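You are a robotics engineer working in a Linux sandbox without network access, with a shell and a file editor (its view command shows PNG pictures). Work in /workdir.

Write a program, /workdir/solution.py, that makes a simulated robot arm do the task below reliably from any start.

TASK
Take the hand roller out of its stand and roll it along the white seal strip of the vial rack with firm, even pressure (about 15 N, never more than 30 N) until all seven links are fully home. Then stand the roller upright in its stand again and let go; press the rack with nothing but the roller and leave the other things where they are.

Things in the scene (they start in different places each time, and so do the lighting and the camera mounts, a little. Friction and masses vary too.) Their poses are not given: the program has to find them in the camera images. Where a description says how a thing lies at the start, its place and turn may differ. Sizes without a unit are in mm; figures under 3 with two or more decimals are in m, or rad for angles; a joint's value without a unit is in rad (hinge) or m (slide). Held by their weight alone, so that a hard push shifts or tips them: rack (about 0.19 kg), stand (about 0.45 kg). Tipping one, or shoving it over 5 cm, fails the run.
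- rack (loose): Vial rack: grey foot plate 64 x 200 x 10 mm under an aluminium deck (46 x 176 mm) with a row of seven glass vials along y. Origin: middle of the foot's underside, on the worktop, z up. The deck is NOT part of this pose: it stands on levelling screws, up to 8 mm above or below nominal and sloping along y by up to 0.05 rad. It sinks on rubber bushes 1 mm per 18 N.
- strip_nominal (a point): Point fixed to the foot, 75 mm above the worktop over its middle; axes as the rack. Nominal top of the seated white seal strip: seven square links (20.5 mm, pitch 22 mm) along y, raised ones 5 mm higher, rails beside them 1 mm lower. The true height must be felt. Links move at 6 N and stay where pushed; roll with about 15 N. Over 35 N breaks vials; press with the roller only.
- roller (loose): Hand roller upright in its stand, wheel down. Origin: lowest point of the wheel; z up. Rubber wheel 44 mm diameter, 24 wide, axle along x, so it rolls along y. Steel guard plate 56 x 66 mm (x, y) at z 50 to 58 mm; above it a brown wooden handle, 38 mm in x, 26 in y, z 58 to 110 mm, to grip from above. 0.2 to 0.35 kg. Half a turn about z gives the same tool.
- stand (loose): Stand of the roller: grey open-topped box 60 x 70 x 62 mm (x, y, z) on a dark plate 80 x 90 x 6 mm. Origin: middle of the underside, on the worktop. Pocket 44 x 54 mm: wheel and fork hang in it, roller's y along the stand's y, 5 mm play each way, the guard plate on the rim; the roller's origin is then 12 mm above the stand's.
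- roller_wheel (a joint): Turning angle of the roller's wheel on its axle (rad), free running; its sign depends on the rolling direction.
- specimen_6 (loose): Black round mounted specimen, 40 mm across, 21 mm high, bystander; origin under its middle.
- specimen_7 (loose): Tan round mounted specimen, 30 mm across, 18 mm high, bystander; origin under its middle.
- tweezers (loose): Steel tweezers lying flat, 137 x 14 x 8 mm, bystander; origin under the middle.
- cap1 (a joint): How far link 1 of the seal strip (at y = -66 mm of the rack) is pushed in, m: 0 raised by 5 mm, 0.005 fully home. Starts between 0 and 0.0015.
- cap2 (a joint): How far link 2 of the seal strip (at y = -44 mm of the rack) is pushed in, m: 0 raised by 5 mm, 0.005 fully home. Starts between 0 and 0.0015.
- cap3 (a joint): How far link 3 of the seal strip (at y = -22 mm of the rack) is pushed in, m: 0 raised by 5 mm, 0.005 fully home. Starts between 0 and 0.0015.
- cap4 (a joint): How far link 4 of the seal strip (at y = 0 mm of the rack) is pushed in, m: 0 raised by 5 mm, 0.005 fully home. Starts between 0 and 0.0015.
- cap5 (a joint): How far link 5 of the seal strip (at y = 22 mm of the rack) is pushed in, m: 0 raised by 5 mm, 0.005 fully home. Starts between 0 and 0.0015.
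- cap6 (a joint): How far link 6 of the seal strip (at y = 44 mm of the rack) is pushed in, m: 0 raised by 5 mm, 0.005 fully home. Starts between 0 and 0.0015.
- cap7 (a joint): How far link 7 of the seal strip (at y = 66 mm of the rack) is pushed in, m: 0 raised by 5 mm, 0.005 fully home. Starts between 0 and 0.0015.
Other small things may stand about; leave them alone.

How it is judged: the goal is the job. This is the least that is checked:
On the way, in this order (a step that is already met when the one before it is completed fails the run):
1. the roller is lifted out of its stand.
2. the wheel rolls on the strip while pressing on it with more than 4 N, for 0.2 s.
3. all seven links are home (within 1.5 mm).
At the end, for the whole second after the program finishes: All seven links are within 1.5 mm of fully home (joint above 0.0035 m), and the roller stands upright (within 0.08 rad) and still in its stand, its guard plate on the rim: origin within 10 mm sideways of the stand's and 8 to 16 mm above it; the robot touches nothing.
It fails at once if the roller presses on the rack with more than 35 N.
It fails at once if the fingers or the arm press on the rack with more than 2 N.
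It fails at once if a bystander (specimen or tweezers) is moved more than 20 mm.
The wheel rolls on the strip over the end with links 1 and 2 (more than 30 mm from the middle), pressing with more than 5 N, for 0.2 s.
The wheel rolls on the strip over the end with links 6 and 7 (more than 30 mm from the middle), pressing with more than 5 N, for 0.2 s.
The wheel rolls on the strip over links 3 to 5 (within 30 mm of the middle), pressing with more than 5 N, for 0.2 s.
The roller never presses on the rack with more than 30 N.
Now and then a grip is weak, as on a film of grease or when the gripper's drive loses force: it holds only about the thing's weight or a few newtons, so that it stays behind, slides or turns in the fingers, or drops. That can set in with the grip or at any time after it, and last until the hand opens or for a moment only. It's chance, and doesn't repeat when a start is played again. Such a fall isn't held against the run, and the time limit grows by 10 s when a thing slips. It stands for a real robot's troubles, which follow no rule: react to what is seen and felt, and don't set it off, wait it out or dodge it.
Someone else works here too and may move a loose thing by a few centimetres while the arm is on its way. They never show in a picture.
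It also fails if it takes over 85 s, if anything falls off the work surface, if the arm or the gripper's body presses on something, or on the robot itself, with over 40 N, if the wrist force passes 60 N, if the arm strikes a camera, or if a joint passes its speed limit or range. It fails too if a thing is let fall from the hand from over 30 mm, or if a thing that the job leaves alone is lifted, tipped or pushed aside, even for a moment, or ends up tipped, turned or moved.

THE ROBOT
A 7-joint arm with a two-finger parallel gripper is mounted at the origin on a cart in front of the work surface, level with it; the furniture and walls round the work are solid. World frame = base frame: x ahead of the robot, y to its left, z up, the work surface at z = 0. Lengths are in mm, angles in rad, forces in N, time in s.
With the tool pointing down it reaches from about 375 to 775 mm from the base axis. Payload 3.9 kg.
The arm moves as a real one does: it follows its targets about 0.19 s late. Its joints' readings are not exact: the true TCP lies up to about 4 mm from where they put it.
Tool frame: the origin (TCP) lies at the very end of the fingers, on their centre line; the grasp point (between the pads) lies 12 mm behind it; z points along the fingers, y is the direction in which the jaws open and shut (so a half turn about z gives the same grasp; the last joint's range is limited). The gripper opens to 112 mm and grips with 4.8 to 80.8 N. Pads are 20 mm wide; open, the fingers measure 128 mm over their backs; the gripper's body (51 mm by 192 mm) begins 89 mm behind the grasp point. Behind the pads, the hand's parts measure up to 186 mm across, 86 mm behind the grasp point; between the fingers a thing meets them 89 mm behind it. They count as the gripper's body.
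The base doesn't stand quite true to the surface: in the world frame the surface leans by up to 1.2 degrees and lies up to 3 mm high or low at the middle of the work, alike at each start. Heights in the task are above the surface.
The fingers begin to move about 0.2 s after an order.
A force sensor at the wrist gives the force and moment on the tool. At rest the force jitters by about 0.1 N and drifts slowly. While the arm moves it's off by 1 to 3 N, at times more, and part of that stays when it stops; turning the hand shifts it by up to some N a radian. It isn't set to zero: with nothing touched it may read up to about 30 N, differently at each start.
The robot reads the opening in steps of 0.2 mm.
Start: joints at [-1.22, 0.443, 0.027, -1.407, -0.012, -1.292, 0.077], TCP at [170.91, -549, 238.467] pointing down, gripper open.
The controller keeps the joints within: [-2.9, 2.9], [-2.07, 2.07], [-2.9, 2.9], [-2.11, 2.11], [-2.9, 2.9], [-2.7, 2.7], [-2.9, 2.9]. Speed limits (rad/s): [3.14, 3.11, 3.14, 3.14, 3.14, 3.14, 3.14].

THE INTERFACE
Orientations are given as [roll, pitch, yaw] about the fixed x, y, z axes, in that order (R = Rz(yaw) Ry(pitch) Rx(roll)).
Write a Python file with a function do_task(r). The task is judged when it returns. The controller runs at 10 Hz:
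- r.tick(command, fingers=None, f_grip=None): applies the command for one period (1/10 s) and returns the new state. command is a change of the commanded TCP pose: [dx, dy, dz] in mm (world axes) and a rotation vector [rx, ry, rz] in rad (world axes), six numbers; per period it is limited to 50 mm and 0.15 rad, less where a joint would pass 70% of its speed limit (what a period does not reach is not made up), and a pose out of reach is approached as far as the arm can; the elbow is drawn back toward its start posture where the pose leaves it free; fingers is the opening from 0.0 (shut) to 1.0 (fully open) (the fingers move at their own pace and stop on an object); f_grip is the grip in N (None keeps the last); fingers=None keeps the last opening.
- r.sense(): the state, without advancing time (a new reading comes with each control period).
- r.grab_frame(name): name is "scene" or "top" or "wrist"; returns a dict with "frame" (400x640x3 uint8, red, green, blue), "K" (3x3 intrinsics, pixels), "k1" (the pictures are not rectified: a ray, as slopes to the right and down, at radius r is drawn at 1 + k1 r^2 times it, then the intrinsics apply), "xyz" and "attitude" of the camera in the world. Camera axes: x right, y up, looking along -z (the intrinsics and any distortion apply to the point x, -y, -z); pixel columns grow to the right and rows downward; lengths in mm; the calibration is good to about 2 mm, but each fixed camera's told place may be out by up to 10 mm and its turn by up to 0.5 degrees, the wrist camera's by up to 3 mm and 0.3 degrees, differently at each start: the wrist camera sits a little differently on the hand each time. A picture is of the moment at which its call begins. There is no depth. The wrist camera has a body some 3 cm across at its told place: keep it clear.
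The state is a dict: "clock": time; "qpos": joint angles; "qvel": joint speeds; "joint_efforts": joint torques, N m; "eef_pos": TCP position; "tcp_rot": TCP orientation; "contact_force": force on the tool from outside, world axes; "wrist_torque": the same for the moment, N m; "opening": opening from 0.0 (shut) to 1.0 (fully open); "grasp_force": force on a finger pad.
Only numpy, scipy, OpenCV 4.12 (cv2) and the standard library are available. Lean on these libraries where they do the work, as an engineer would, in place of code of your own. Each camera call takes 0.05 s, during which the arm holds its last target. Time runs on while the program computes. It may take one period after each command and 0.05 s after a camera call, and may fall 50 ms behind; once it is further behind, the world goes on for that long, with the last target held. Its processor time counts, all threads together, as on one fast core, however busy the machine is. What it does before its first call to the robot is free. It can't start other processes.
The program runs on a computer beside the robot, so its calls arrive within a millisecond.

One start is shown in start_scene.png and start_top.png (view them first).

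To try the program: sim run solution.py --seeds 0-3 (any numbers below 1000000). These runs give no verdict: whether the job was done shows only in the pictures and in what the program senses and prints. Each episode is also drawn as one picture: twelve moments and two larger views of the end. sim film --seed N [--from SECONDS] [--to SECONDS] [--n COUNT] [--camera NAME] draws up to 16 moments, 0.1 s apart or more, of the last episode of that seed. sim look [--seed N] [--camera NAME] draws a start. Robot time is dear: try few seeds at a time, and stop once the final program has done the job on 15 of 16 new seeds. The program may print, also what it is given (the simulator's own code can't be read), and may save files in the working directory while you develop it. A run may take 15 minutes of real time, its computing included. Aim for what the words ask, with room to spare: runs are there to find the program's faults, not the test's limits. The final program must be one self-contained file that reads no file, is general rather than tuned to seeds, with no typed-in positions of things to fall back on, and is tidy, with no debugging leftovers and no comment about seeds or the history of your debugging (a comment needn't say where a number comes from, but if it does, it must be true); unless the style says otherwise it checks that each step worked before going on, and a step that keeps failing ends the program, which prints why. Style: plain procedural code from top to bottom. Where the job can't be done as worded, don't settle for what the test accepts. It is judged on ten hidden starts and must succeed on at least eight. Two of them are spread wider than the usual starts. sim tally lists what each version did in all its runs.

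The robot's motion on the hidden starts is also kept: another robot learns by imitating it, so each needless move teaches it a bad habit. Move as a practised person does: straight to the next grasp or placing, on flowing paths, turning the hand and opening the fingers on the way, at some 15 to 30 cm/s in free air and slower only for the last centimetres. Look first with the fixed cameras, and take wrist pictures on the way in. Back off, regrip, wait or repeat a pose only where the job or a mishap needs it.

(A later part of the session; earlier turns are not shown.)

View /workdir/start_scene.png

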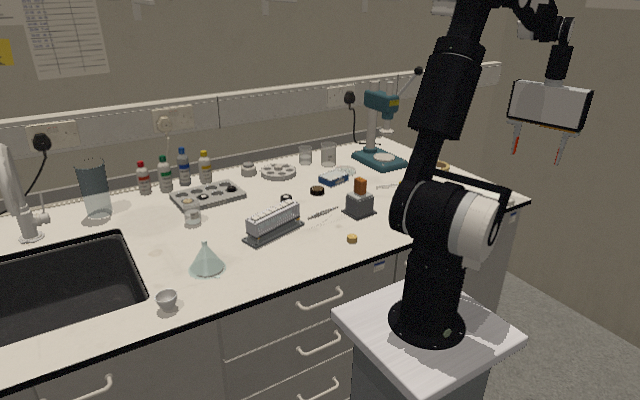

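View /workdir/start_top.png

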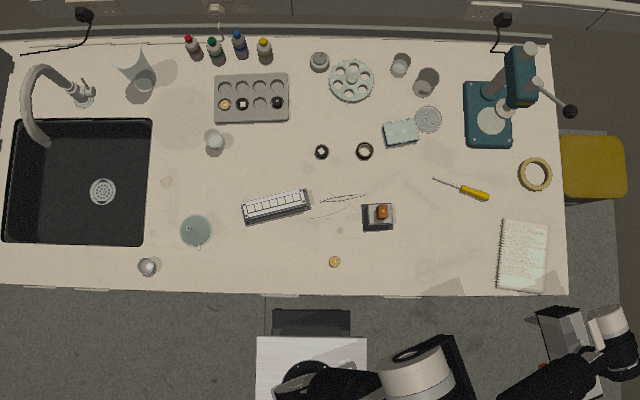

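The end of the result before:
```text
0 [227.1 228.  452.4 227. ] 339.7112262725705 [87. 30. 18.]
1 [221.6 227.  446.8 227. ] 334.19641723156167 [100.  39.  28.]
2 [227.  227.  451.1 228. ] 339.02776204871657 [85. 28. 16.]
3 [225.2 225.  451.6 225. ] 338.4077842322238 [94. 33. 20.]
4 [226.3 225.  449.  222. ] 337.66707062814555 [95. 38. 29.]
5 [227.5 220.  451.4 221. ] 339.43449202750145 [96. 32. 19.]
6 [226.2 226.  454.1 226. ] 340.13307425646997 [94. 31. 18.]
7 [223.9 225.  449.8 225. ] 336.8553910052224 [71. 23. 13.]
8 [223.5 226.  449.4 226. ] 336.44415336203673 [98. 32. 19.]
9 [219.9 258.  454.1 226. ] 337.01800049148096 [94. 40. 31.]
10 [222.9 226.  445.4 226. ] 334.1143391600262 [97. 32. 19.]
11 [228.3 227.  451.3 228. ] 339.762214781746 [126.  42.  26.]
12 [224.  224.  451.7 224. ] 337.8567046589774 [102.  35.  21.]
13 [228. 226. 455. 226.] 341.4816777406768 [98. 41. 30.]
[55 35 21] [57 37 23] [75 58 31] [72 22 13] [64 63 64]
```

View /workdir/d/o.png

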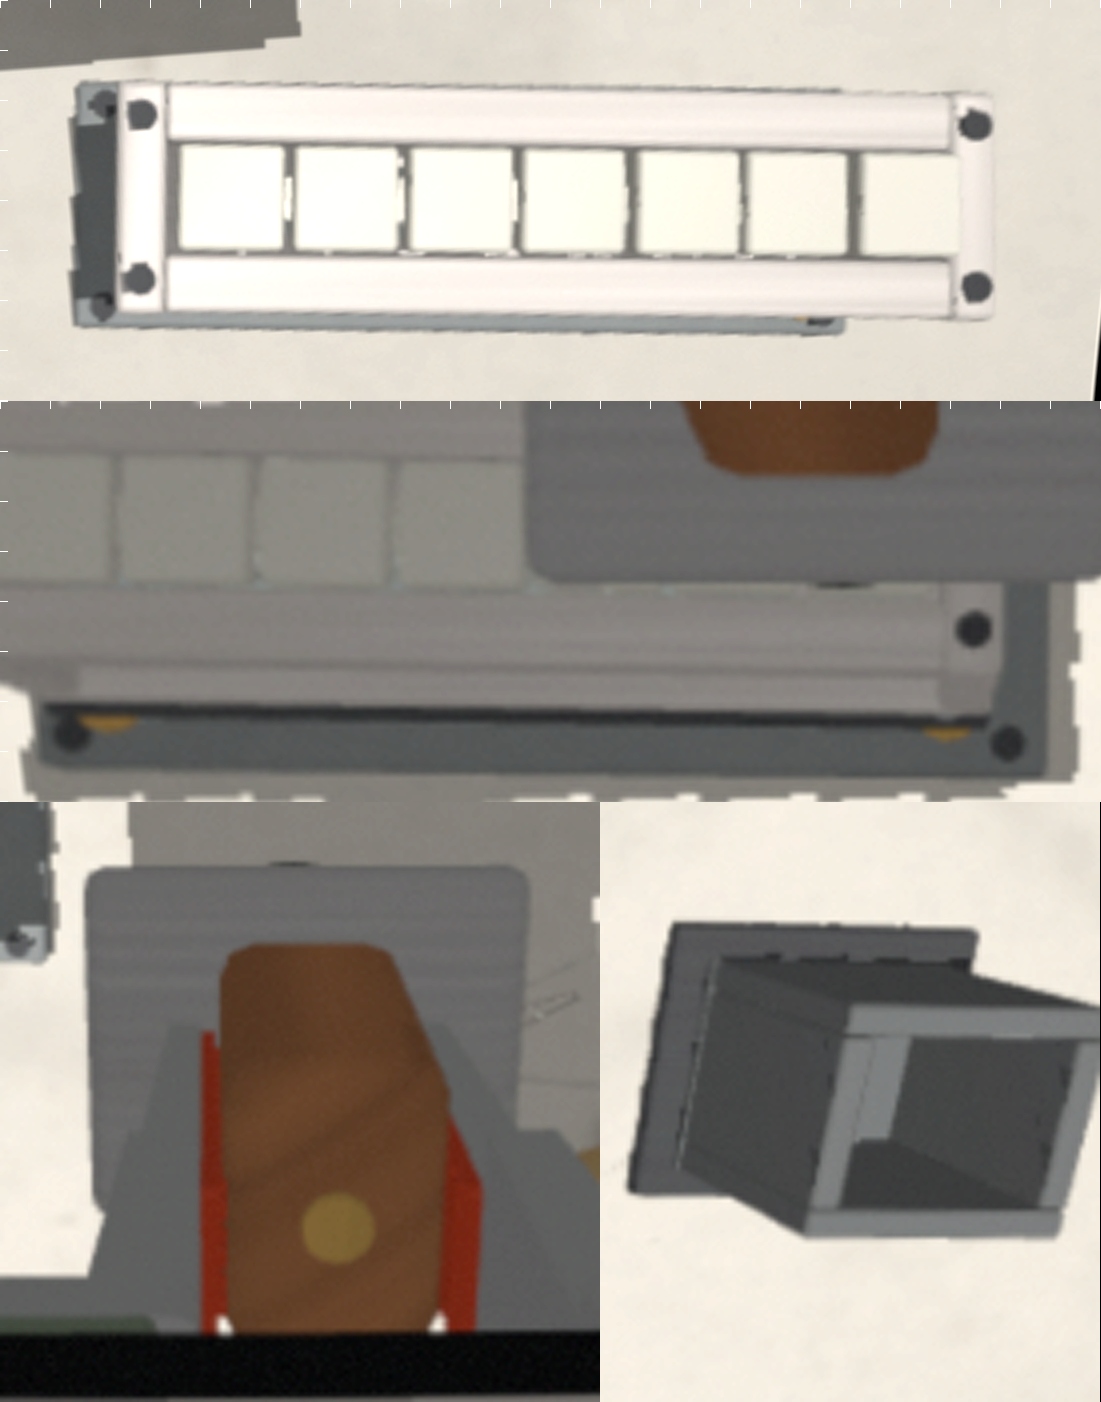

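```bash
cd /workdir; cat > p1.py <<'E'
"""Take the hand roller from its stand, roll the rack's seal strip home, put the roller back.

Units are mm, rad, N and s. The pose of a thing is a 4x4 matrix in the world.
"""
import cv2
import numpy as np
from scipy.spatial.transform import Rotation

cv2.setNumThreads(1)


# ---------------------------------------------------------------- geometry

def pose(position, rotvec=(0, 0, 0)):
    T = np.eye(4)
    T[:3, :3] = Rotation.from_rotvec(rotvec).as_matrix()
    T[:3, 3] = position
    return T


def apply(T, points):
    return np.asarray(points, float) @ T[:3, :3].T + T[:3, 3]


def yaw_of(T):
    return np.arctan2(T[1, 0], T[0, 0])


def turn_between(A, B):
    """World rotation vector that takes the attitude of A to that of B."""
    return Rotation.from_matrix(B[:3, :3] @ A[:3, :3].T).as_rotvec()


def ramp(x, low, high):
    return np.clip((x - low) / (high - low), 0.0, 1.0)


# ---------------------------------------------------------------- shapes
# A shape is a list of convex parts, the ones that may hide others first. Each part has corner
# points, the look of its outline and a weight in the fit (0: it only hides what lies behind).

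DARK, BRIGHT, ANY, BROWN, NOT_BROWN = range(5)


def block(sx, sy, z0, z1, radius=0.0, x=0.0, y=0.0):
    """Corner points of an upright block with rounded vertical edges."""
    a = np.radians([q + d for q in (0, 90, 180, 270) for d in (1, 30, 60, 89)])
    px = x + np.sign(np.cos(a)) * (sx / 2 - radius) + radius * np.cos(a)
    py = y + np.sign(np.sin(a)) * (sy / 2 - radius) + radius * np.sin(a)
    return np.unique(np.vstack([np.c_[px, py, np.full(len(a), z)] for z in (z0, z1)]), axis=0)


def disc(radius, x, y, z):
    return block(2 * radius, 2 * radius, z, z, radius, x, y)


LINK_Y = 22.0 * np.arange(-3, 4)
STRIP_Z = 75.0          # nominal top of the seated strip
RIM_Z = 62.0            # top of the stand
SEAT_Z = 12.0           # roller's origin above the stand's when seated
GUARD_Z = 58.0          # top of the guard plate above the roller's origin
CORNERS = [(1, 1), (1, -1), (-1, 1), (-1, -1)]

WHEEL = np.array([[x, 22 * np.cos(a), 22 + 22 * np.sin(a)]
                  for x in (-12, 12) for a in np.arange(24) * np.pi / 12])
HANDLE = np.vstack([block(38, 26, GUARD_Z, 107, 4.5), block(34, 22, 110, 110, 3)])
GUARD = block(56, 66, 50, GUARD_Z, 3)
ROLLER = [(disc(4.2, 0, 0, 110.5), NOT_BROWN, 1.5), (HANDLE, BROWN, 1.0), (GUARD, ANY, 0.7)]
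EMPTY_STAND = [(block(44, 54, RIM_Z, RIM_Z), DARK, 0.6), (block(60, 70, RIM_Z, RIM_Z), ANY, 0.6),
               (block(60, 70, 6, RIM_Z), DARK, 0.6), (block(80, 90, 0, 6, 2), DARK, 1.0)]
FULL_STAND = [(HANDLE + [0, 0, SEAT_Z], BROWN, 0.6), (GUARD + [0, 0, SEAT_Z], ANY, 0.3)] + EMPTY_STAND[2:]
RACK = ([(block(20.5, 20.5, STRIP_Z + 4, STRIP_Z + 4, y=y), BRIGHT, 0.5) for y in LINK_Y]
        + [(disc(3, 16.5 * i, 83.5 * j, STRIP_Z - 1), DARK, 2.0) for i, j in CORNERS]
        + [(block(46, 176, STRIP_Z - 1, STRIP_Z - 1), ANY, 0.6), (block(46, 176, 20, STRIP_Z - 1), ANY, 0.0)]
        + [(disc(3.2, 25.5 * i, 93.5 * j, 10.5), DARK, 1.0) for i, j in CORNERS]
        + [(block(64, 200, 0, 10, 3), DARK, 1.0)])


# ---------------------------------------------------------------- pictures

def prepare(shot):
    """Add to a camera shot its pose and two layers: brightness, and likeness to the brown handle."""
    shot["R"] = Rotation.from_euler("xyz", shot["attitude"]).as_matrix() * [1, -1, -1]
    shot["xyz"], shot["K"] = np.asarray(shot["xyz"], float), np.asarray(shot["K"], float)
    red, green, blue = cv2.split(cv2.GaussianBlur(shot["frame"].astype(np.float32), (3, 3), 0.6))
    chroma = np.maximum(red - blue, 1.0)
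    hue = (green - blue) / chroma
    shot["brown"] = (ramp(chroma / (red + 5), 0.22, 0.5) * ramp(hue, 0.19, 0.29) * ramp(-hue, -0.62, -0.5))
    shot["grey"] = (red + green + blue) / 3 + 8
    shot["hidden"] = np.zeros(red.shape, np.uint8)
    return shot


def project(shot, points):
    c = (points - shot["xyz"]) @ shot["R"]
    slope = c[..., :2] / np.maximum(c[..., 2:], 20.0)
    r2 = np.minimum((slope ** 2).sum(-1, keepdims=True), 2.0)
    return slope * (1 + shot["k1"] * r2) * np.diag(shot["K"])[:2] + shot["K"][:2, 2]


def unproject(shot, pixel, height):
    drawn = (np.asarray(pixel) - shot["K"][:2, 2]) / np.diag(shot["K"])[:2]
    slope = drawn
    for _ in range(8):
        slope = drawn / (1 + shot["k1"] * slope @ slope)
    ray = shot["R"] @ np.r_[slope, 1]
    return shot["xyz"] + ray * (height - shot["xyz"][2]) / ray[2]


def sample(layer, pixels):
    return cv2.remap(layer, pixels.astype(np.float32), None, cv2.INTER_LINEAR, borderMode=cv2.BORDER_REPLICATE)


def paint(mask, pixels, margin):
    hull = cv2.convexHull(np.round(pixels).astype(np.int32))
    cv2.fillConvexPoly(mask, hull, 1)
    cv2.polylines(mask, [hull], True, 1, 2 * margin + 1)


def is_masked(mask, pixels):
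    u, v = np.round(pixels[..., 0]).astype(int), np.round(pixels[..., 1]).astype(int)
    h, w = mask.shape
    return (u < 3) | (v < 3) | (u > w - 4) | (v > h - 4) | (mask[v.clip(0, h - 1), u.clip(0, w - 1)] > 0)


def outline(shot, shape, T, spacing):
    """Points of the shape's visible outlines: place on the thing, outward normal in the picture, look, weight."""
    covered = np.zeros_like(shot["hidden"])
    rows = []
    for corners, look, weight in shape:
        pixels = project(shot, apply(T, corners))
        ring = cv2.convexHull(pixels.astype(np.float32), returnPoints=False)[:, 0]
        ring = np.r_[ring, ring[0]]
        sides = np.diff(pixels[ring], axis=0)
        lengths = np.linalg.norm(sides, axis=1) + 1e-6
        run = np.r_[0, np.cumsum(lengths)]
        count = max(8, int(run[-1] / spacing))
        at = (np.arange(count) + 0.5) * run[-1] / count
        k = np.searchsorted(run, at) - 1
        share = ((at - run[k]) / lengths[k])[:, None]
        points = corners[ring[k]] * (1 - share) + corners[ring[k + 1]] * share
        normals = sides[k, ::-1] * [1, -1] / lengths[k, None]
        free = ~is_masked(covered, project(shot, apply(T, points)))
        if weight:
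            rows.append(np.c_[points, normals, np.full(count, look), np.full(count, weight)][free])
        if look != BRIGHT:
            paint(covered, pixels, 1)
    rows = np.vstack(rows)
    return rows[:, :3], rows[:, 3:5], rows[:, 5].astype(int), rows[:, 6]


def edge_strength(look, grey_step, brown_step):
    """How well outward steps (per pixel) in relative brightness and in brownness suit each point's look."""
    look = look[:, None]
    grey = np.where(look == ANY, 0.7 * np.abs(grey_step), np.where(look == DARK, grey_step, -grey_step))
    return np.where(look >= BROWN, 0.4 * np.where(look == BROWN, -brown_step, brown_step), grey)


def slide_search(shot, shape, T, reach, step, turns=(0.0,)):
    """Best match of the outlines among level shifts and turns of the pose T."""
    if "steps" not in shot:
        layers = [cv2.GaussianBlur(layer, (5, 5), 1.0) for layer in (np.log(shot["grey"]), shot["brown"])]
        shot["steps"] = cv2.merge([cv2.Sobel(layer, cv2.CV_32F, dx, 1 - dx, scale=1 / 8)
                                   for layer in layers for dx in (1, 0)])
        shot["steps"][shot["hidden"] > 0] = 0
    axis = np.arange(-round(reach / step), round(reach / step) + 1) * step
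    shifts = np.stack(np.meshgrid(axis, axis), -1).reshape(-1, 2).astype(np.float32)
    spacing = 9.0 * shot["K"][0, 0] / np.linalg.norm(T[:3, 3] - shot["xyz"])
    best = (-1.0, T)
    for turn in turns:
        turned = pose(T[:3, 3], (0, 0, turn)) @ pose(-T[:3, 3]) @ T
        points, normals, look, weight = outline(shot, shape, turned, spacing)
        if len(points) < 10:
            continue
        world = apply(turned, points)
        pixels = project(shot, world)
        per_mm = np.stack([project(shot, world + d) - pixels for d in np.eye(3)[:2]], 1)
        steps = sample(shot["steps"], pixels[:, None].astype(np.float32) + shifts @ per_mm.astype(np.float32))
        nu, nv = normals.astype(np.float32).T[:, :, None]
        strength = edge_strength(look, steps[..., 0] * nu + steps[..., 1] * nv, steps[..., 2] * nu + steps[..., 3] * nv)
        scores = weight @ np.clip(strength / 0.08, 0, 1) / weight.sum()
        if scores.max() > best[0]:
            best = (scores.max(), pose([*shifts[scores.argmax()], 0]) @ turned)
    return best[1]


def with_deck(points, deck):
    """Rack points with the deck raised by deck[0] and sloped by deck[1]."""
    return points + np.outer((points[:, 2] > 15) * (deck[0] + deck[1] * points[:, 1]), [0, 0, 1])


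def fit(shot, shape, T, slack, deck=(0.0, 0.0), reaches=(6, 4, 2.5, 2)):
    """Pull the shape's outlines onto the edges in the picture.

    slack is how far the guess may be off: shift along and turn about the thing's own axes, then the
    deck's height and slope. Returns the pose, the deck, the share of the outline that was found where
    it should be, and the share of it that is in view.
    """
    slack = np.r_[slack, 0, 0][:8]
    free = np.flatnonzero(slack)
    points, normals, look, weight = outline(shot, [(with_deck(c, deck), *rest) for c, *rest in shape], T, 4.0)

    def place(q):
        return project(shot, apply(T @ pose(q[:3], q[3:6]), with_deck(points, q[6:])))

    q = np.zeros(8)
    seen = ~is_masked(shot["hidden"], place(q))
    if seen.sum() < 15:
        return T, deck, 0.0, 0.0
    in_view = weight[seen].sum() / weight.sum()
    points, normals, look, weight = points[seen], normals[seen], look[seen], weight[seen]
    for reach in reaches:
        pixels = place(q)
        along = np.arange(-reach - 0.5, reach + 0.51, 0.5)
        lines = pixels[:, None] + normals[:, None] * along[:, None]
        grey, brown = sample(shot["grey"], lines), sample(shot["brown"], lines)
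        strength = edge_strength(look, (grey[:, 2:] - grey[:, :-2]) / grey.mean(1, keepdims=True),
                                 brown[:, 2:] - brown[:, :-2])
        along = along[1:-1]
        peak = (strength[:, 1:-1] >= strength[:, :-2]) & (strength[:, 1:-1] >= strength[:, 2:])
        merit = peak * np.sqrt(strength[:, 1:-1].clip(0)) / (1 + (along[1:-1] / reach) ** 2)
        rows, k = np.arange(len(points)), merit.argmax(1) + 1
        before, top, after = (strength[rows, k + i] for i in (-1, 0, 1))
        offset = along[k] + np.clip(0.25 * (after - before) / np.maximum(2 * top - before - after, 1e-6), -0.25, 0.25)
        found = ramp(top, 0.012, 0.05) * (merit.max(1) > 0)
        J = np.stack([((place(q + 1e-3 * slack * np.eye(8)[i]) - pixels) * normals).sum(1) * 1e3 for i in free], 1)
        change = np.zeros(len(free))
        for _ in range(5):
            w = 0.5 * weight * found / (1 + ((offset - J @ change) / (0.25 * reach)) ** 2)
            change = np.linalg.solve(J.T @ (w[:, None] * J) + np.eye(len(free)),
                                     J.T @ (w * offset) - q[free] / slack[free])
        q[free] += change * slack[free]
    match = (weight * found)[np.abs(offset - J @ change) < 1.0].sum() / weight.sum()
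    return T @ pose(q[:3], q[3:6]), np.add(deck, q[6:]), match, in_view


def in_work_area(position):
    return position[0] > 250 and 300 < np.hypot(*position[:2]) < 850


def brown_spots(shot, height, smallest, largest):
    """World places, at the given height, of the brown patches whose area in mm^2 lies in the given range."""
    _, _, stats, centres = cv2.connectedComponentsWithStats((shot["brown"] > 0.5).astype(np.uint8))
    spots = []
    for area, centre in zip(stats[1:, cv2.CC_STAT_AREA], centres[1:]):
        if area > 15:
            place = unproject(shot, centre, height)
            scale = np.linalg.norm(place - shot["xyz"]) / shot["K"][0, 0]
            if smallest < area * scale ** 2 < largest and in_work_area(place):
                spots.append(place)
    return spots


def find_stand(top):
    """Pose of the stand with the roller in it from the top camera, or None."""
    best = (0.45, None)
    for spot in brown_spots(top, SEAT_Z + 90, 400, 3000):
        T = slide_search(top, FULL_STAND, pose([*spot[:2], 0]), 9, 3, np.arange(-1.5, 1.6, 0.15))
        T, _, match, _ = fit(top, FULL_STAND, T, [10, 10, 0, 0, 0, 0.2], reaches=(2.5, 2, 2))
        if match > best[0]:
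            best = (match, T)
    return best[1]


def find_rack(top):
    """Pose of the rack from the top camera, by the ladder of dark gaps round its links, or None."""
    cell = 2.5
    xs, ys = np.arange(200, 900, cell), np.arange(-600, 600, cell)
    plan = sample(np.log(top["grey"]), project(top, np.stack(np.meshgrid(xs, ys, [STRIP_Z + 4], indexing="ij"), -1)[:, :, 0]))
    gaps = np.minimum(cv2.morphologyEx(plan, cv2.MORPH_BLACKHAT, np.ones((5, 5), np.uint8)), 0.15)
    u, v = np.meshgrid(*[np.arange(-32, 33) * cell] * 2, indexing="ij")
    candidates = []
    for yaw in np.arange(-np.pi / 2, np.pi / 2, 0.08):
        x, y = u * np.cos(yaw) + v * np.sin(yaw), v * np.cos(yaw) - u * np.sin(yaw)
        to_gap = np.minimum(np.abs(np.abs(x) - 11), np.abs(y % 22 - 11))
        inside = (np.abs(x) < 14) & (np.abs(y) < 79)
        ladder = np.exp(-(to_gap / 2.5) ** 2)
        response = cv2.filter2D(gaps, -1, (inside * (ladder - ladder[inside].mean())).astype(np.float32))
        _, score, _, (j, i) = cv2.minMaxLoc(response)
        candidates.append((score, xs[i], ys[j], yaw))
    best = (0.4, None)
    for _, x, y, yaw in sorted(candidates, reverse=True)[:3]:
        T = slide_search(top, RACK, pose([x, y, 0], (0, 0, yaw)), 24, 3)
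        T, _, match, _ = fit(top, RACK, T, [10, 10, 0, 0, 0, 0.1], reaches=(2.5, 2, 2))
        if match > best[0] and in_work_area(T[:3, 3]):
            best = (match, T)
    return best[1]
E
cat > viz.py <<'E'
import numpy as np, cv2
def draw(S,shot,items,scale=3,size=(150,220),deck=(0,0),gain=1.3):
    shape,T=items[0][:2]
    c=S.project(shot,S.apply(T,[[0,0,50]]))[0]
    h,w=size; x0=int(np.clip(c[0]-w/2,0,640-w)); y0=int(np.clip(c[1]-h/2,0,400-h))
    im=cv2.convertScaleAbs(cv2.resize(shot['frame'][y0:y0+h,x0:x0+w,::-1],None,fx=scale,fy=scale,interpolation=cv2.INTER_CUBIC),alpha=gain)
    for shape,T in items:
        p,n,l,wt=S.outline(shot,[(S.with_deck(c,deck),*r) for c,*r in shape],T,3.)
        px=S.project(shot,S.apply(T,p)); m=S.is_masked(shot['hidden'],px)
        for q,k in zip(px,m):
            cv2.circle(im,tuple(np.round((q-[x0,y0]+.5)*scale-.5).astype(int).tolist()),1,(255,0,0) if k else (0,255,0),-1)
    return im
def grid(L,n):
    L=list(L)+[L[0]*0]*(-len(L)%n)
    return np.vstack([np.hstack(L[i:i+n]) for i in range(0,len(L),n)])
E
cat > t1.py <<'E'
import p1 as S, pickle, time, numpy as np, cv2
from viz import *
L=[]
for i in range(14):
    f=pickle.load(open(f'd/start{i}.pkl','rb'))['top']
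    t=time.process_time(); S.prepare(f); t0=time.process_time(); a=S.find_stand(f); t1=time.process_time(); b=S.find_rack(f); t2=time.process_time()
    print(i,np.round([t0-t,t1-t0,t2-t1],3),len(S.brown_spots(f,102,400,3000)),*[None if T is None else (T[:2,3].round(),round(S.yaw_of(T),2),round(S.fit(f,sh,T,[1,1,0,0,0,.01],reaches=(2,))[2],2)) for T,sh in((a,S.FULL_STAND),(b,S.RACK))])
    for T,sh in((a,S.FULL_STAND),(b,S.RACK)):
        if T is not None: L.append(draw(S,f,[(sh,T)],4,(60,90),gain=1))
cv2.imwrite('d/o.png',grid(L,4))
E
python3 t1.py
```

View /workdir/d/o.png

```text
0 [0.018 0.071 0.571] 1 (array([ 521., -240.]), np.float64(-0.11), np.float64(0.93)) (array([577., 181.]), np.float64(-0.1), np.float64(0.86))
1 [0.01  0.067 0.554] 1 (array([493.,  93.]), np.float64(-0.06), np.float64(0.82)) (array([ 569., -178.]), np.float64(0.17), np.float64(0.89))
2 [0.012 0.064 0.547] 1 (array([ 556., -104.]), np.float64(-0.27), np.float64(0.99)) (array([542.,  92.]), np.float64(-0.32), np.float64(0.92))
3 [0.012 0.068 0.561] 1 (array([522.,  46.]), np.float64(-0.2), np.float64(0.94)) (array([ 507., -176.]), np.float64(0.42), np.float64(0.96))
4 [0.012 0.068 0.554] 1 (array([ 504., -280.]), np.float64(-0.21), np.float64(0.93)) (array([621.,  72.]), np.float64(-0.43), np.float64(0.88))
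5 [0.008 0.068 0.559] 1 (array([456., 219.]), np.float64(-0.27), np.float64(0.96)) (array([ 535., -279.]), np.float64(-0.32), np.float64(0.88))
6 [0.012 0.068 0.569] 1 (array([588.,  98.]), np.float64(0.24), np.float64(0.8)) (array([ 410., -155.]), np.float64(-0.23), np.float64(0.9))
7 [0.013 0.067 0.559] 1 (array([ 530., -259.]), np.float64(0.21), np.float64(0.88)) (array([606., 198.]), np.float64(-0.03), np.float64(0.86))
8 [0.013 0.067 0.547] 1 (array([ 438., -110.]), np.float64(-0.08), np.float64(0.89)) (array([609.,  93.]), np.float64(-0.14), np.float64(0.87))
9 [0.008 0.067 0.572] 1 (array([ 513., -262.]), np.float64(-0.08), np.float64(0.87)) (array([550., 130.]), np.float64(0.6), np.float64(0.88))
10 [0.013 0.071 0.579] 1 (array([493., 216.]), np.float64(-0.19), np.float64(0.9)) (array([ 349., -270.]), np.float64(-0.36), np.float64(0.84))
11 [0.013 0.075 0.581] 1 (array([ 560., -236.]), np.float64(-0.21), np.float64(0.93)) (array([558., 193.]), np.float64(-0.38), np.float64(0.89))
12 [0.013 0.073 0.56 ] 1 (array([399., 217.]), np.float64(-0.25), np.float64(0.93)) (array([ 450., -302.]), np.float64(-0.14), np.float64(0.89))
13 [0.013 0.068 0.554] 1 (array([667., 221.]), np.float64(-0.3), np.float64(0.94)) (array([ 533., -165.]), np.float64(-0.41), np.float64(0.95))
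```

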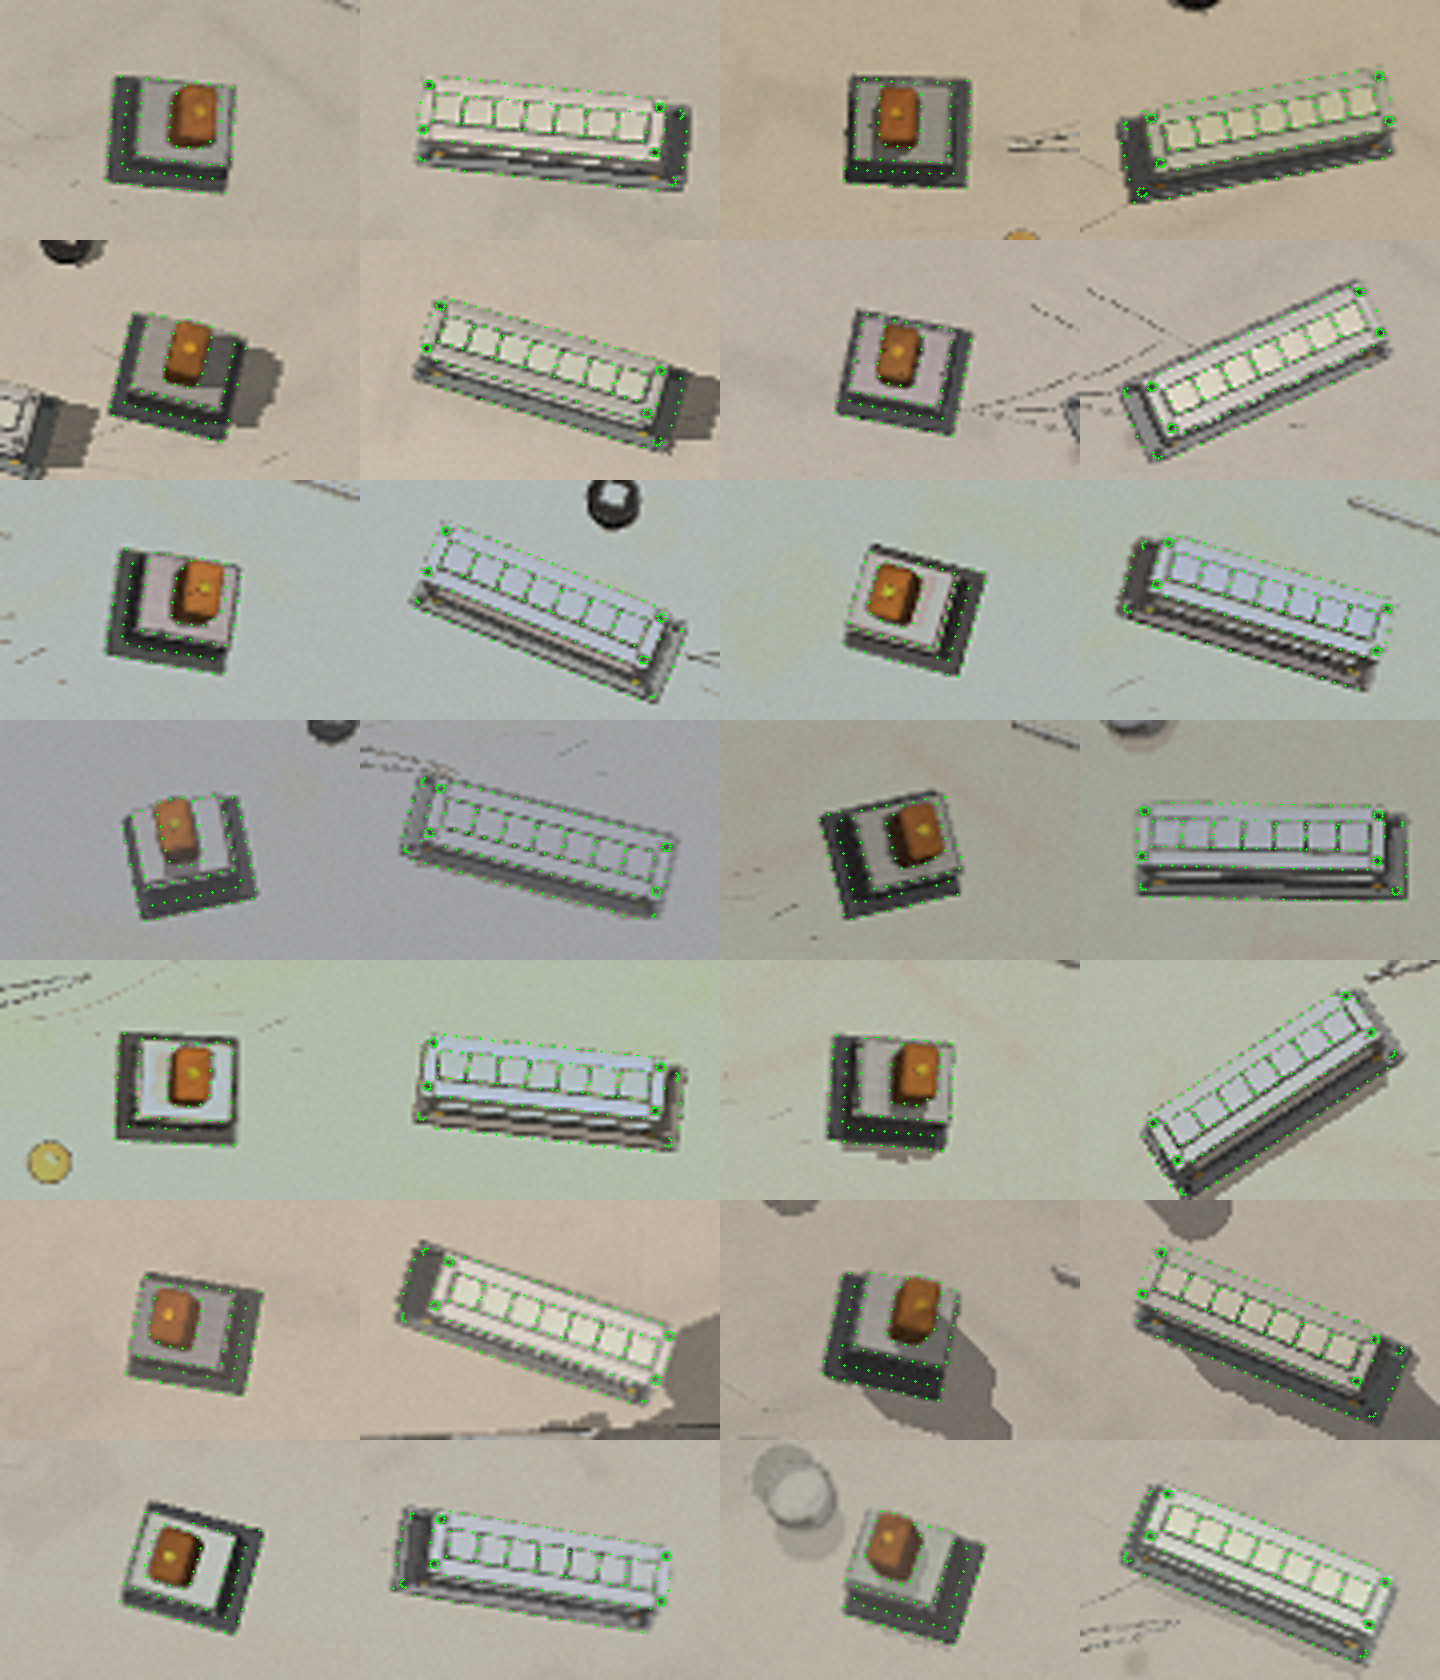

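```bash
cd /workdir; python3 - <<'E'
s=open('p1.py').read()
s=s.replace("""    cell = 2.5
    xs, ys = np.arange(200, 900, cell), np.arange(-600, 600, cell)""","""    cell = 3.0
    xs, ys = np.arange(220, 860, cell), np.arange(-570, 570, cell)""").replace("np.arange(-32, 33) * cell","np.arange(-27, 28) * cell").replace("np.pi / 2, 0.08)","np.pi / 2, 0.12)").replace("(0, 0, yaw)), 24, 3)","(0, 0, yaw)), 24, 3, (-0.04, 0.04))").replace("reverse=True)[:3]","reverse=True)[:2]")
s+='''

def hide_hand(shot, hand, opening):
    """Mark where the gripper covers the wrist picture."""
    shot["hidden"][296:] = 1
    for side in (-1, 1):
        for parts in (((8, 0, 0), (10, 0, -38), (8, 9, 0), (13, 20, -38)),
                      ((13, 0, -38), (13, 26, -38), (16, 0, -70), (16, 32, -70)),
                      ((18, 0, -68), (18, 52, -68), (18, 0, -100), (18, 52, -100))):
            corners = [(i * x, side * (opening / 2 + y), z) for x, y, z in parts for i in (-1, 1)]
            paint(shot["hidden"], project(shot, apply(hand, corners)), 5)
'''
open('p1.py','w').write(s)
E
python3 t1.py | cut -c1-150; cat > t2.py <<'E'
import p1 as S, pickle, time, numpy as np, cv2
from viz import *
np.set_printoptions(precision=2,suppress=True,linewidth=200)
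L,F=pickle.load(open('d/ex2.pkl','rb'))
O=[];rg=np.random.default_rng(0)
def rep(n,T,*a): print('  ',n,T[:3,3],S.Rotation.from_matrix(T[:3,:3]).as_rotvec().round(3)*100,*a)
for i,(s,f,*_) in enumerate(F):
    print(i)
    t=time.process_time();S.prepare(f); H=np.eye(4); H[:3,:3]=S.Rotation.from_euler('xyz',s['tcp_rot']).as_matrix(); H[:3,3]=s['eef_pos']
    held=2<=i<=10
    if held:
        f['hidden'][296:]=1
        G=S.pose([0,0,64],(np.pi,0,0))
        T,_,m,v=S.fit(f,S.ROLLER,H@G,[5,5,6,.01,.1,.01],reaches=(10,6,3,2)); rep('hand',np.linalg.inv(T)@H@S.pose([0,0,0],(np.pi,0,0)),m,v,time.process_time()-t)
        if i in(2,6):O.append(draw(S,f,[(S.ROLLER,T)],2,(200,300)))
        for c,*_ in S.ROLLER: S.paint(f['hidden'],S.project(f,S.apply(T,c)),3)
    S.hide_hand(f,H,s['opening']*112)
    for n,sh,T0,ok in(('stand',S.EMPTY_STAND if held else S.FULL_STAND,S.pose([512,-238,0],(0,0,-.1)),i not in(5,6,7,8)),('rack',S.RACK,S.pose([566,183,0],(0,0,-.07)),4<=i<=8)):
        if not ok: continue
        for k in range(2):
            t=time.process_time()
            T=S.slide_search(f,sh,S.pose([*rg.uniform(-30,30,2),0])@T0@S.pose([0,0,0],(0,0,rg.normal()*.05)),45,3,(-.07,0,.07)); t1=time.process_time()
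            T,d,m,v=S.fit(f,sh,T,[5,5,4,0,0,.1]+([5,.03] if n=='rack' else []))
            rep(n,T,d*[1,100],round(m,2),round(v,2),round(t1-t,3),round(time.process_time()-t1,3))
        f['frame']=f['frame'].copy(); f['frame'][f['hidden']>0,2]+=30
        O.append(draw(S,f,[(sh,T)],2,(200,300),deck=d))
        if n=='stand' and not held:
            T,_,m,v=S.fit(f,S.ROLLER,T@S.pose([0,0,12]),[4,4,2,0,0,.05]); rep('roller',T,m,v)
cv2.imwrite('d/o.png',grid(O,3))
E
python3 t2.py
```

View /workdir/d/o.png

```text
0 [0.02  0.068 0.315] 1 (array([ 521., -240.]), np.float64(-0.11), np.float64(0.93)) (array([577., 181.]), np.float64(-0.1), np.float64(0.85))
1 [0.01  0.064 0.318] 1 (array([493.,  93.]), np.float64(-0.06), np.float64(0.82)) (array([ 569., -178.]), np.float64(0.17), np.float64(0.88))
2 [0.01  0.066 0.317] 1 (array([ 556., -104.]), np.float64(-0.27), np.float64(0.99)) (array([542.,  92.]), np.float64(-0.32), np.float64(0.91))
3 [0.013 0.065 0.318] 1 (array([522.,  46.]), np.float64(-0.2), np.float64(0.94)) (array([ 507., -176.]), np.float64(0.42), np.float64(0.96))
4 [0.011 0.066 0.318] 1 (array([ 504., -280.]), np.float64(-0.21), np.float64(0.93)) (array([621.,  73.]), np.float64(-0.43), np.float64(0.89))
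5 [0.01  0.066 0.316] 1 (array([456., 219.]), np.float64(-0.27), np.float64(0.96)) (array([ 535., -279.]), np.float64(-0.32), np.float64(0.88))
6 [0.008 0.065 0.315] 1 (array([588.,  98.]), np.float64(0.24), np.float64(0.8)) (array([ 410., -156.]), np.float64(-0.23), np.float64(0.89))
7 [0.01  0.066 0.316] 1 (array([ 530., -259.]), np.float64(0.21), np.float64(0.88)) (array([606., 198.]), np.float64(-0.03), np.float64(0.86))
8 [0.011 0.065 0.311] 1 (array([ 438., -110.]), np.float64(-0.08), np.float64(0.89)) (array([609.,  94.]), np.float64(-0.14), np.float64(0.88))
9 [0.012 0.067 0.308] 1 (array([ 513., -262.]), np.float64(-0.08), np.float64(0.87)) (array([545., 132.]), np.float64(0.55), np.float64(0.59))
10 [0.012 0.063 0.309] 1 (array([493., 216.]), np.float64(-0.19), np.float64(0.9)) (array([ 349., -269.]), np.float64(-0.36), np.float64(0.84))
11 [0.012 0.064 0.3  ] 1 (array([ 560., -236.]), np.float64(-0.21), np.float64(0.93)) (array([553., 188.]), np.float64(-0.32), np.float64(0.5))
12 [0.012 0.063 0.312] 1 (array([399., 217.]), np.float64(-0.25), np.float64(0.93)) (array([ 450., -302.]), np.float64(-0.14), np.float64(0.89))
13 [0.012 0.063 0.31 ] 1 (array([667., 221.]), np.float64(-0.3), np.float64(0.94)) (array([ 533., -165.]), np.float64(-0.42), np.float64(0.95))
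0
   stand [ 516.1  -236.25   -1.31] [ 0.   0.  -8.9] [0. 0.] 0.61 0.98 0.036 0.01
   stand [ 516.1  -236.23   -1.43] [ 0.   0.  -8.9] [0. 0.] 0.62 0.99 0.026 0.01
   roller [ 513.24 -235.48   11.41] [ 0.   0.  -7.8] 0.7231512375383131 0.985655737704918
1
   stand [ 516.01 -236.38   -0.84] [ 0.   0.  -8.5] [0. 0.] 0.54 0.84 0.038 0.01
   stand [ 515.98 -236.4    -0.93] [ 0.   0.  -8.5] [0. 0.] 0.5 0.9 0.027 0.011
   roller [ 513.33 -235.81   13.05] [ 0.   0.  -7.4] 0.7040395681063332 0.8247422680412372
2
   hand [-1.2   1.07 60.67] [-0.4  2.6 -0.2] 0.7634633655349411 0.897119341563786 0.021877448999999993
   stand [ 516.98 -226.4     0.57] [ 0.   0.  -8.3] [0. 0.] 0.44 0.56 0.044 0.009
   stand [ 516.48 -237.4     4.21] [ 0.   0.  -8.4] [0. 0.] 0.65 0.54 0.028 0.009
3
   hand [-1.21  1.05 60.74] [-0.4  2.9 -0.3] 0.7734044590674407 0.897119341563786 0.021120402999999843
   stand [ 516.48 -236.94    3.39] [ 0.   0.  -8.4] [0. 0.] 0.51 0.59 0.037 0.009
   stand [ 516.49 -236.9     3.43] [ 0.   0.  -8.5] [0. 0.] 0.52 0.61 0.026 0.009
4
   hand [-1.27  1.09 60.79] [-0.4  2.9 -0.2] 0.7527294505717919 0.897119341563786 0.022021186000000137
   stand [ 517.99 -239.55    2.46] [ 0.   0.  -8.9] [0. 0.] 0.82 1.0 0.049 0.01
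   stand [ 518.03 -239.57    2.49] [ 0.   0.  -9.1] [0. 0.] 0.81 1.0 0.037 0.011
   rack [565.64 184.82  -2.75] [ 0.   0.  -8.4] [ 5.07 -2.61] 0.69 1.0 0.081 0.02
   rack [565.7  184.75  -2.53] [ 0.   0.  -8.4] [ 5.07 -2.81] 0.69 1.0 0.077 0.02
5
   hand [-1.28  1.06 60.79] [-0.5  3.1 -0.2] 0.7552631253131665 0.897119341563786 0.023543319999999923
   rack [569.97 184.64  -1.77] [ 0.   0.  -3.6] [ 1.13 -1.5 ] 0.37 0.78 0.087 0.019
   rack [566.96 183.84  -0.5 ] [ 0.   0.  -8.4] [ 3.64 -3.07] 0.58 0.74 0.079 0.019
6
   hand [-1.24  1.1  60.75] [-0.4  3.  -0.2] 0.7659168626418169 0.897119341563786 0.022523587999999872
   rack [567.08 183.54   0.53] [ 0.   0.  -8.3] [ 0.74 -1.01] 0.6 0.73 0.089 0.018
   rack [569.78 182.51   1.28] [ 0.   0.  -4.8] [ 2.19 -2.82] 0.33 0.76 0.08 0.019
7
   hand [-1.24  1.09 60.77] [-0.4  3.  -0.3] 0.7176286382458258 0.897119341563786 0.022598984000000044
   rack [570.43 182.81   1.32] [  0.    0.  -12.1] [-0.43 -2.36] 0.36 0.71 0.088 0.019
   rack [569.75 182.81   0.42] [  0.    0.  -11.5] [ 1.5  -1.12] 0.39 0.68 0.073 0.018
8
   hand [-1.2   1.11 60.84] [-0.4  2.9 -0.2] 0.7406123477156737 0.897119341563786 0.023766061999999977
   rack [570.93 182.7    1.35] [  0.    0.  -12.5] [-0.47 -2.66] 0.39 0.75 0.093 0.018
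   rack [570.4  182.59   1.08] [  0.    0.  -11.8] [ 1.01 -1.22] 0.39 0.72 0.075 0.018
9
   hand [-1.24  1.1  60.72] [-0.4  3.  -0.3] 0.7549675345329697 0.897119341563786 0.022841098999999865
   stand [ 517.14 -237.47    4.17] [ 0.   0.  -8.4] [0. 0.] 0.62 0.86 0.04 0.01
   stand [ 517.14 -237.46    4.21] [ 0.   0.  -8.2] [0. 0.] 0.62 0.87 0.03 0.01
10
   hand [-1.19  1.07 60.8 ] [-0.5  2.9 -0.3] 0.7607033639143728 0.897119341563786 0.021262187000000043
   stand [ 516.53 -236.93    3.64] [ 0.  0. -9.] [0. 0.] 0.57 0.58 0.038 0.009
   stand [ 516.55 -236.97    3.86] [ 0.   0.  -8.9] [0. 0.] 0.59 0.58 0.027 0.009
11
   stand [ 516.64 -239.01    7.84] [ 0.   0.  -8.9] [0. 0.] 0.41 1.0 0.036 0.01
   stand [ 516.7  -237.13    5.21] [ 0.   0.  -8.4] [0. 0.] 0.47 0.99 0.025 0.01
   roller [ 514.05 -239.94   15.73] [ 0.   0.  -9.4] 0.736845140734992 0.9795121951219511
```

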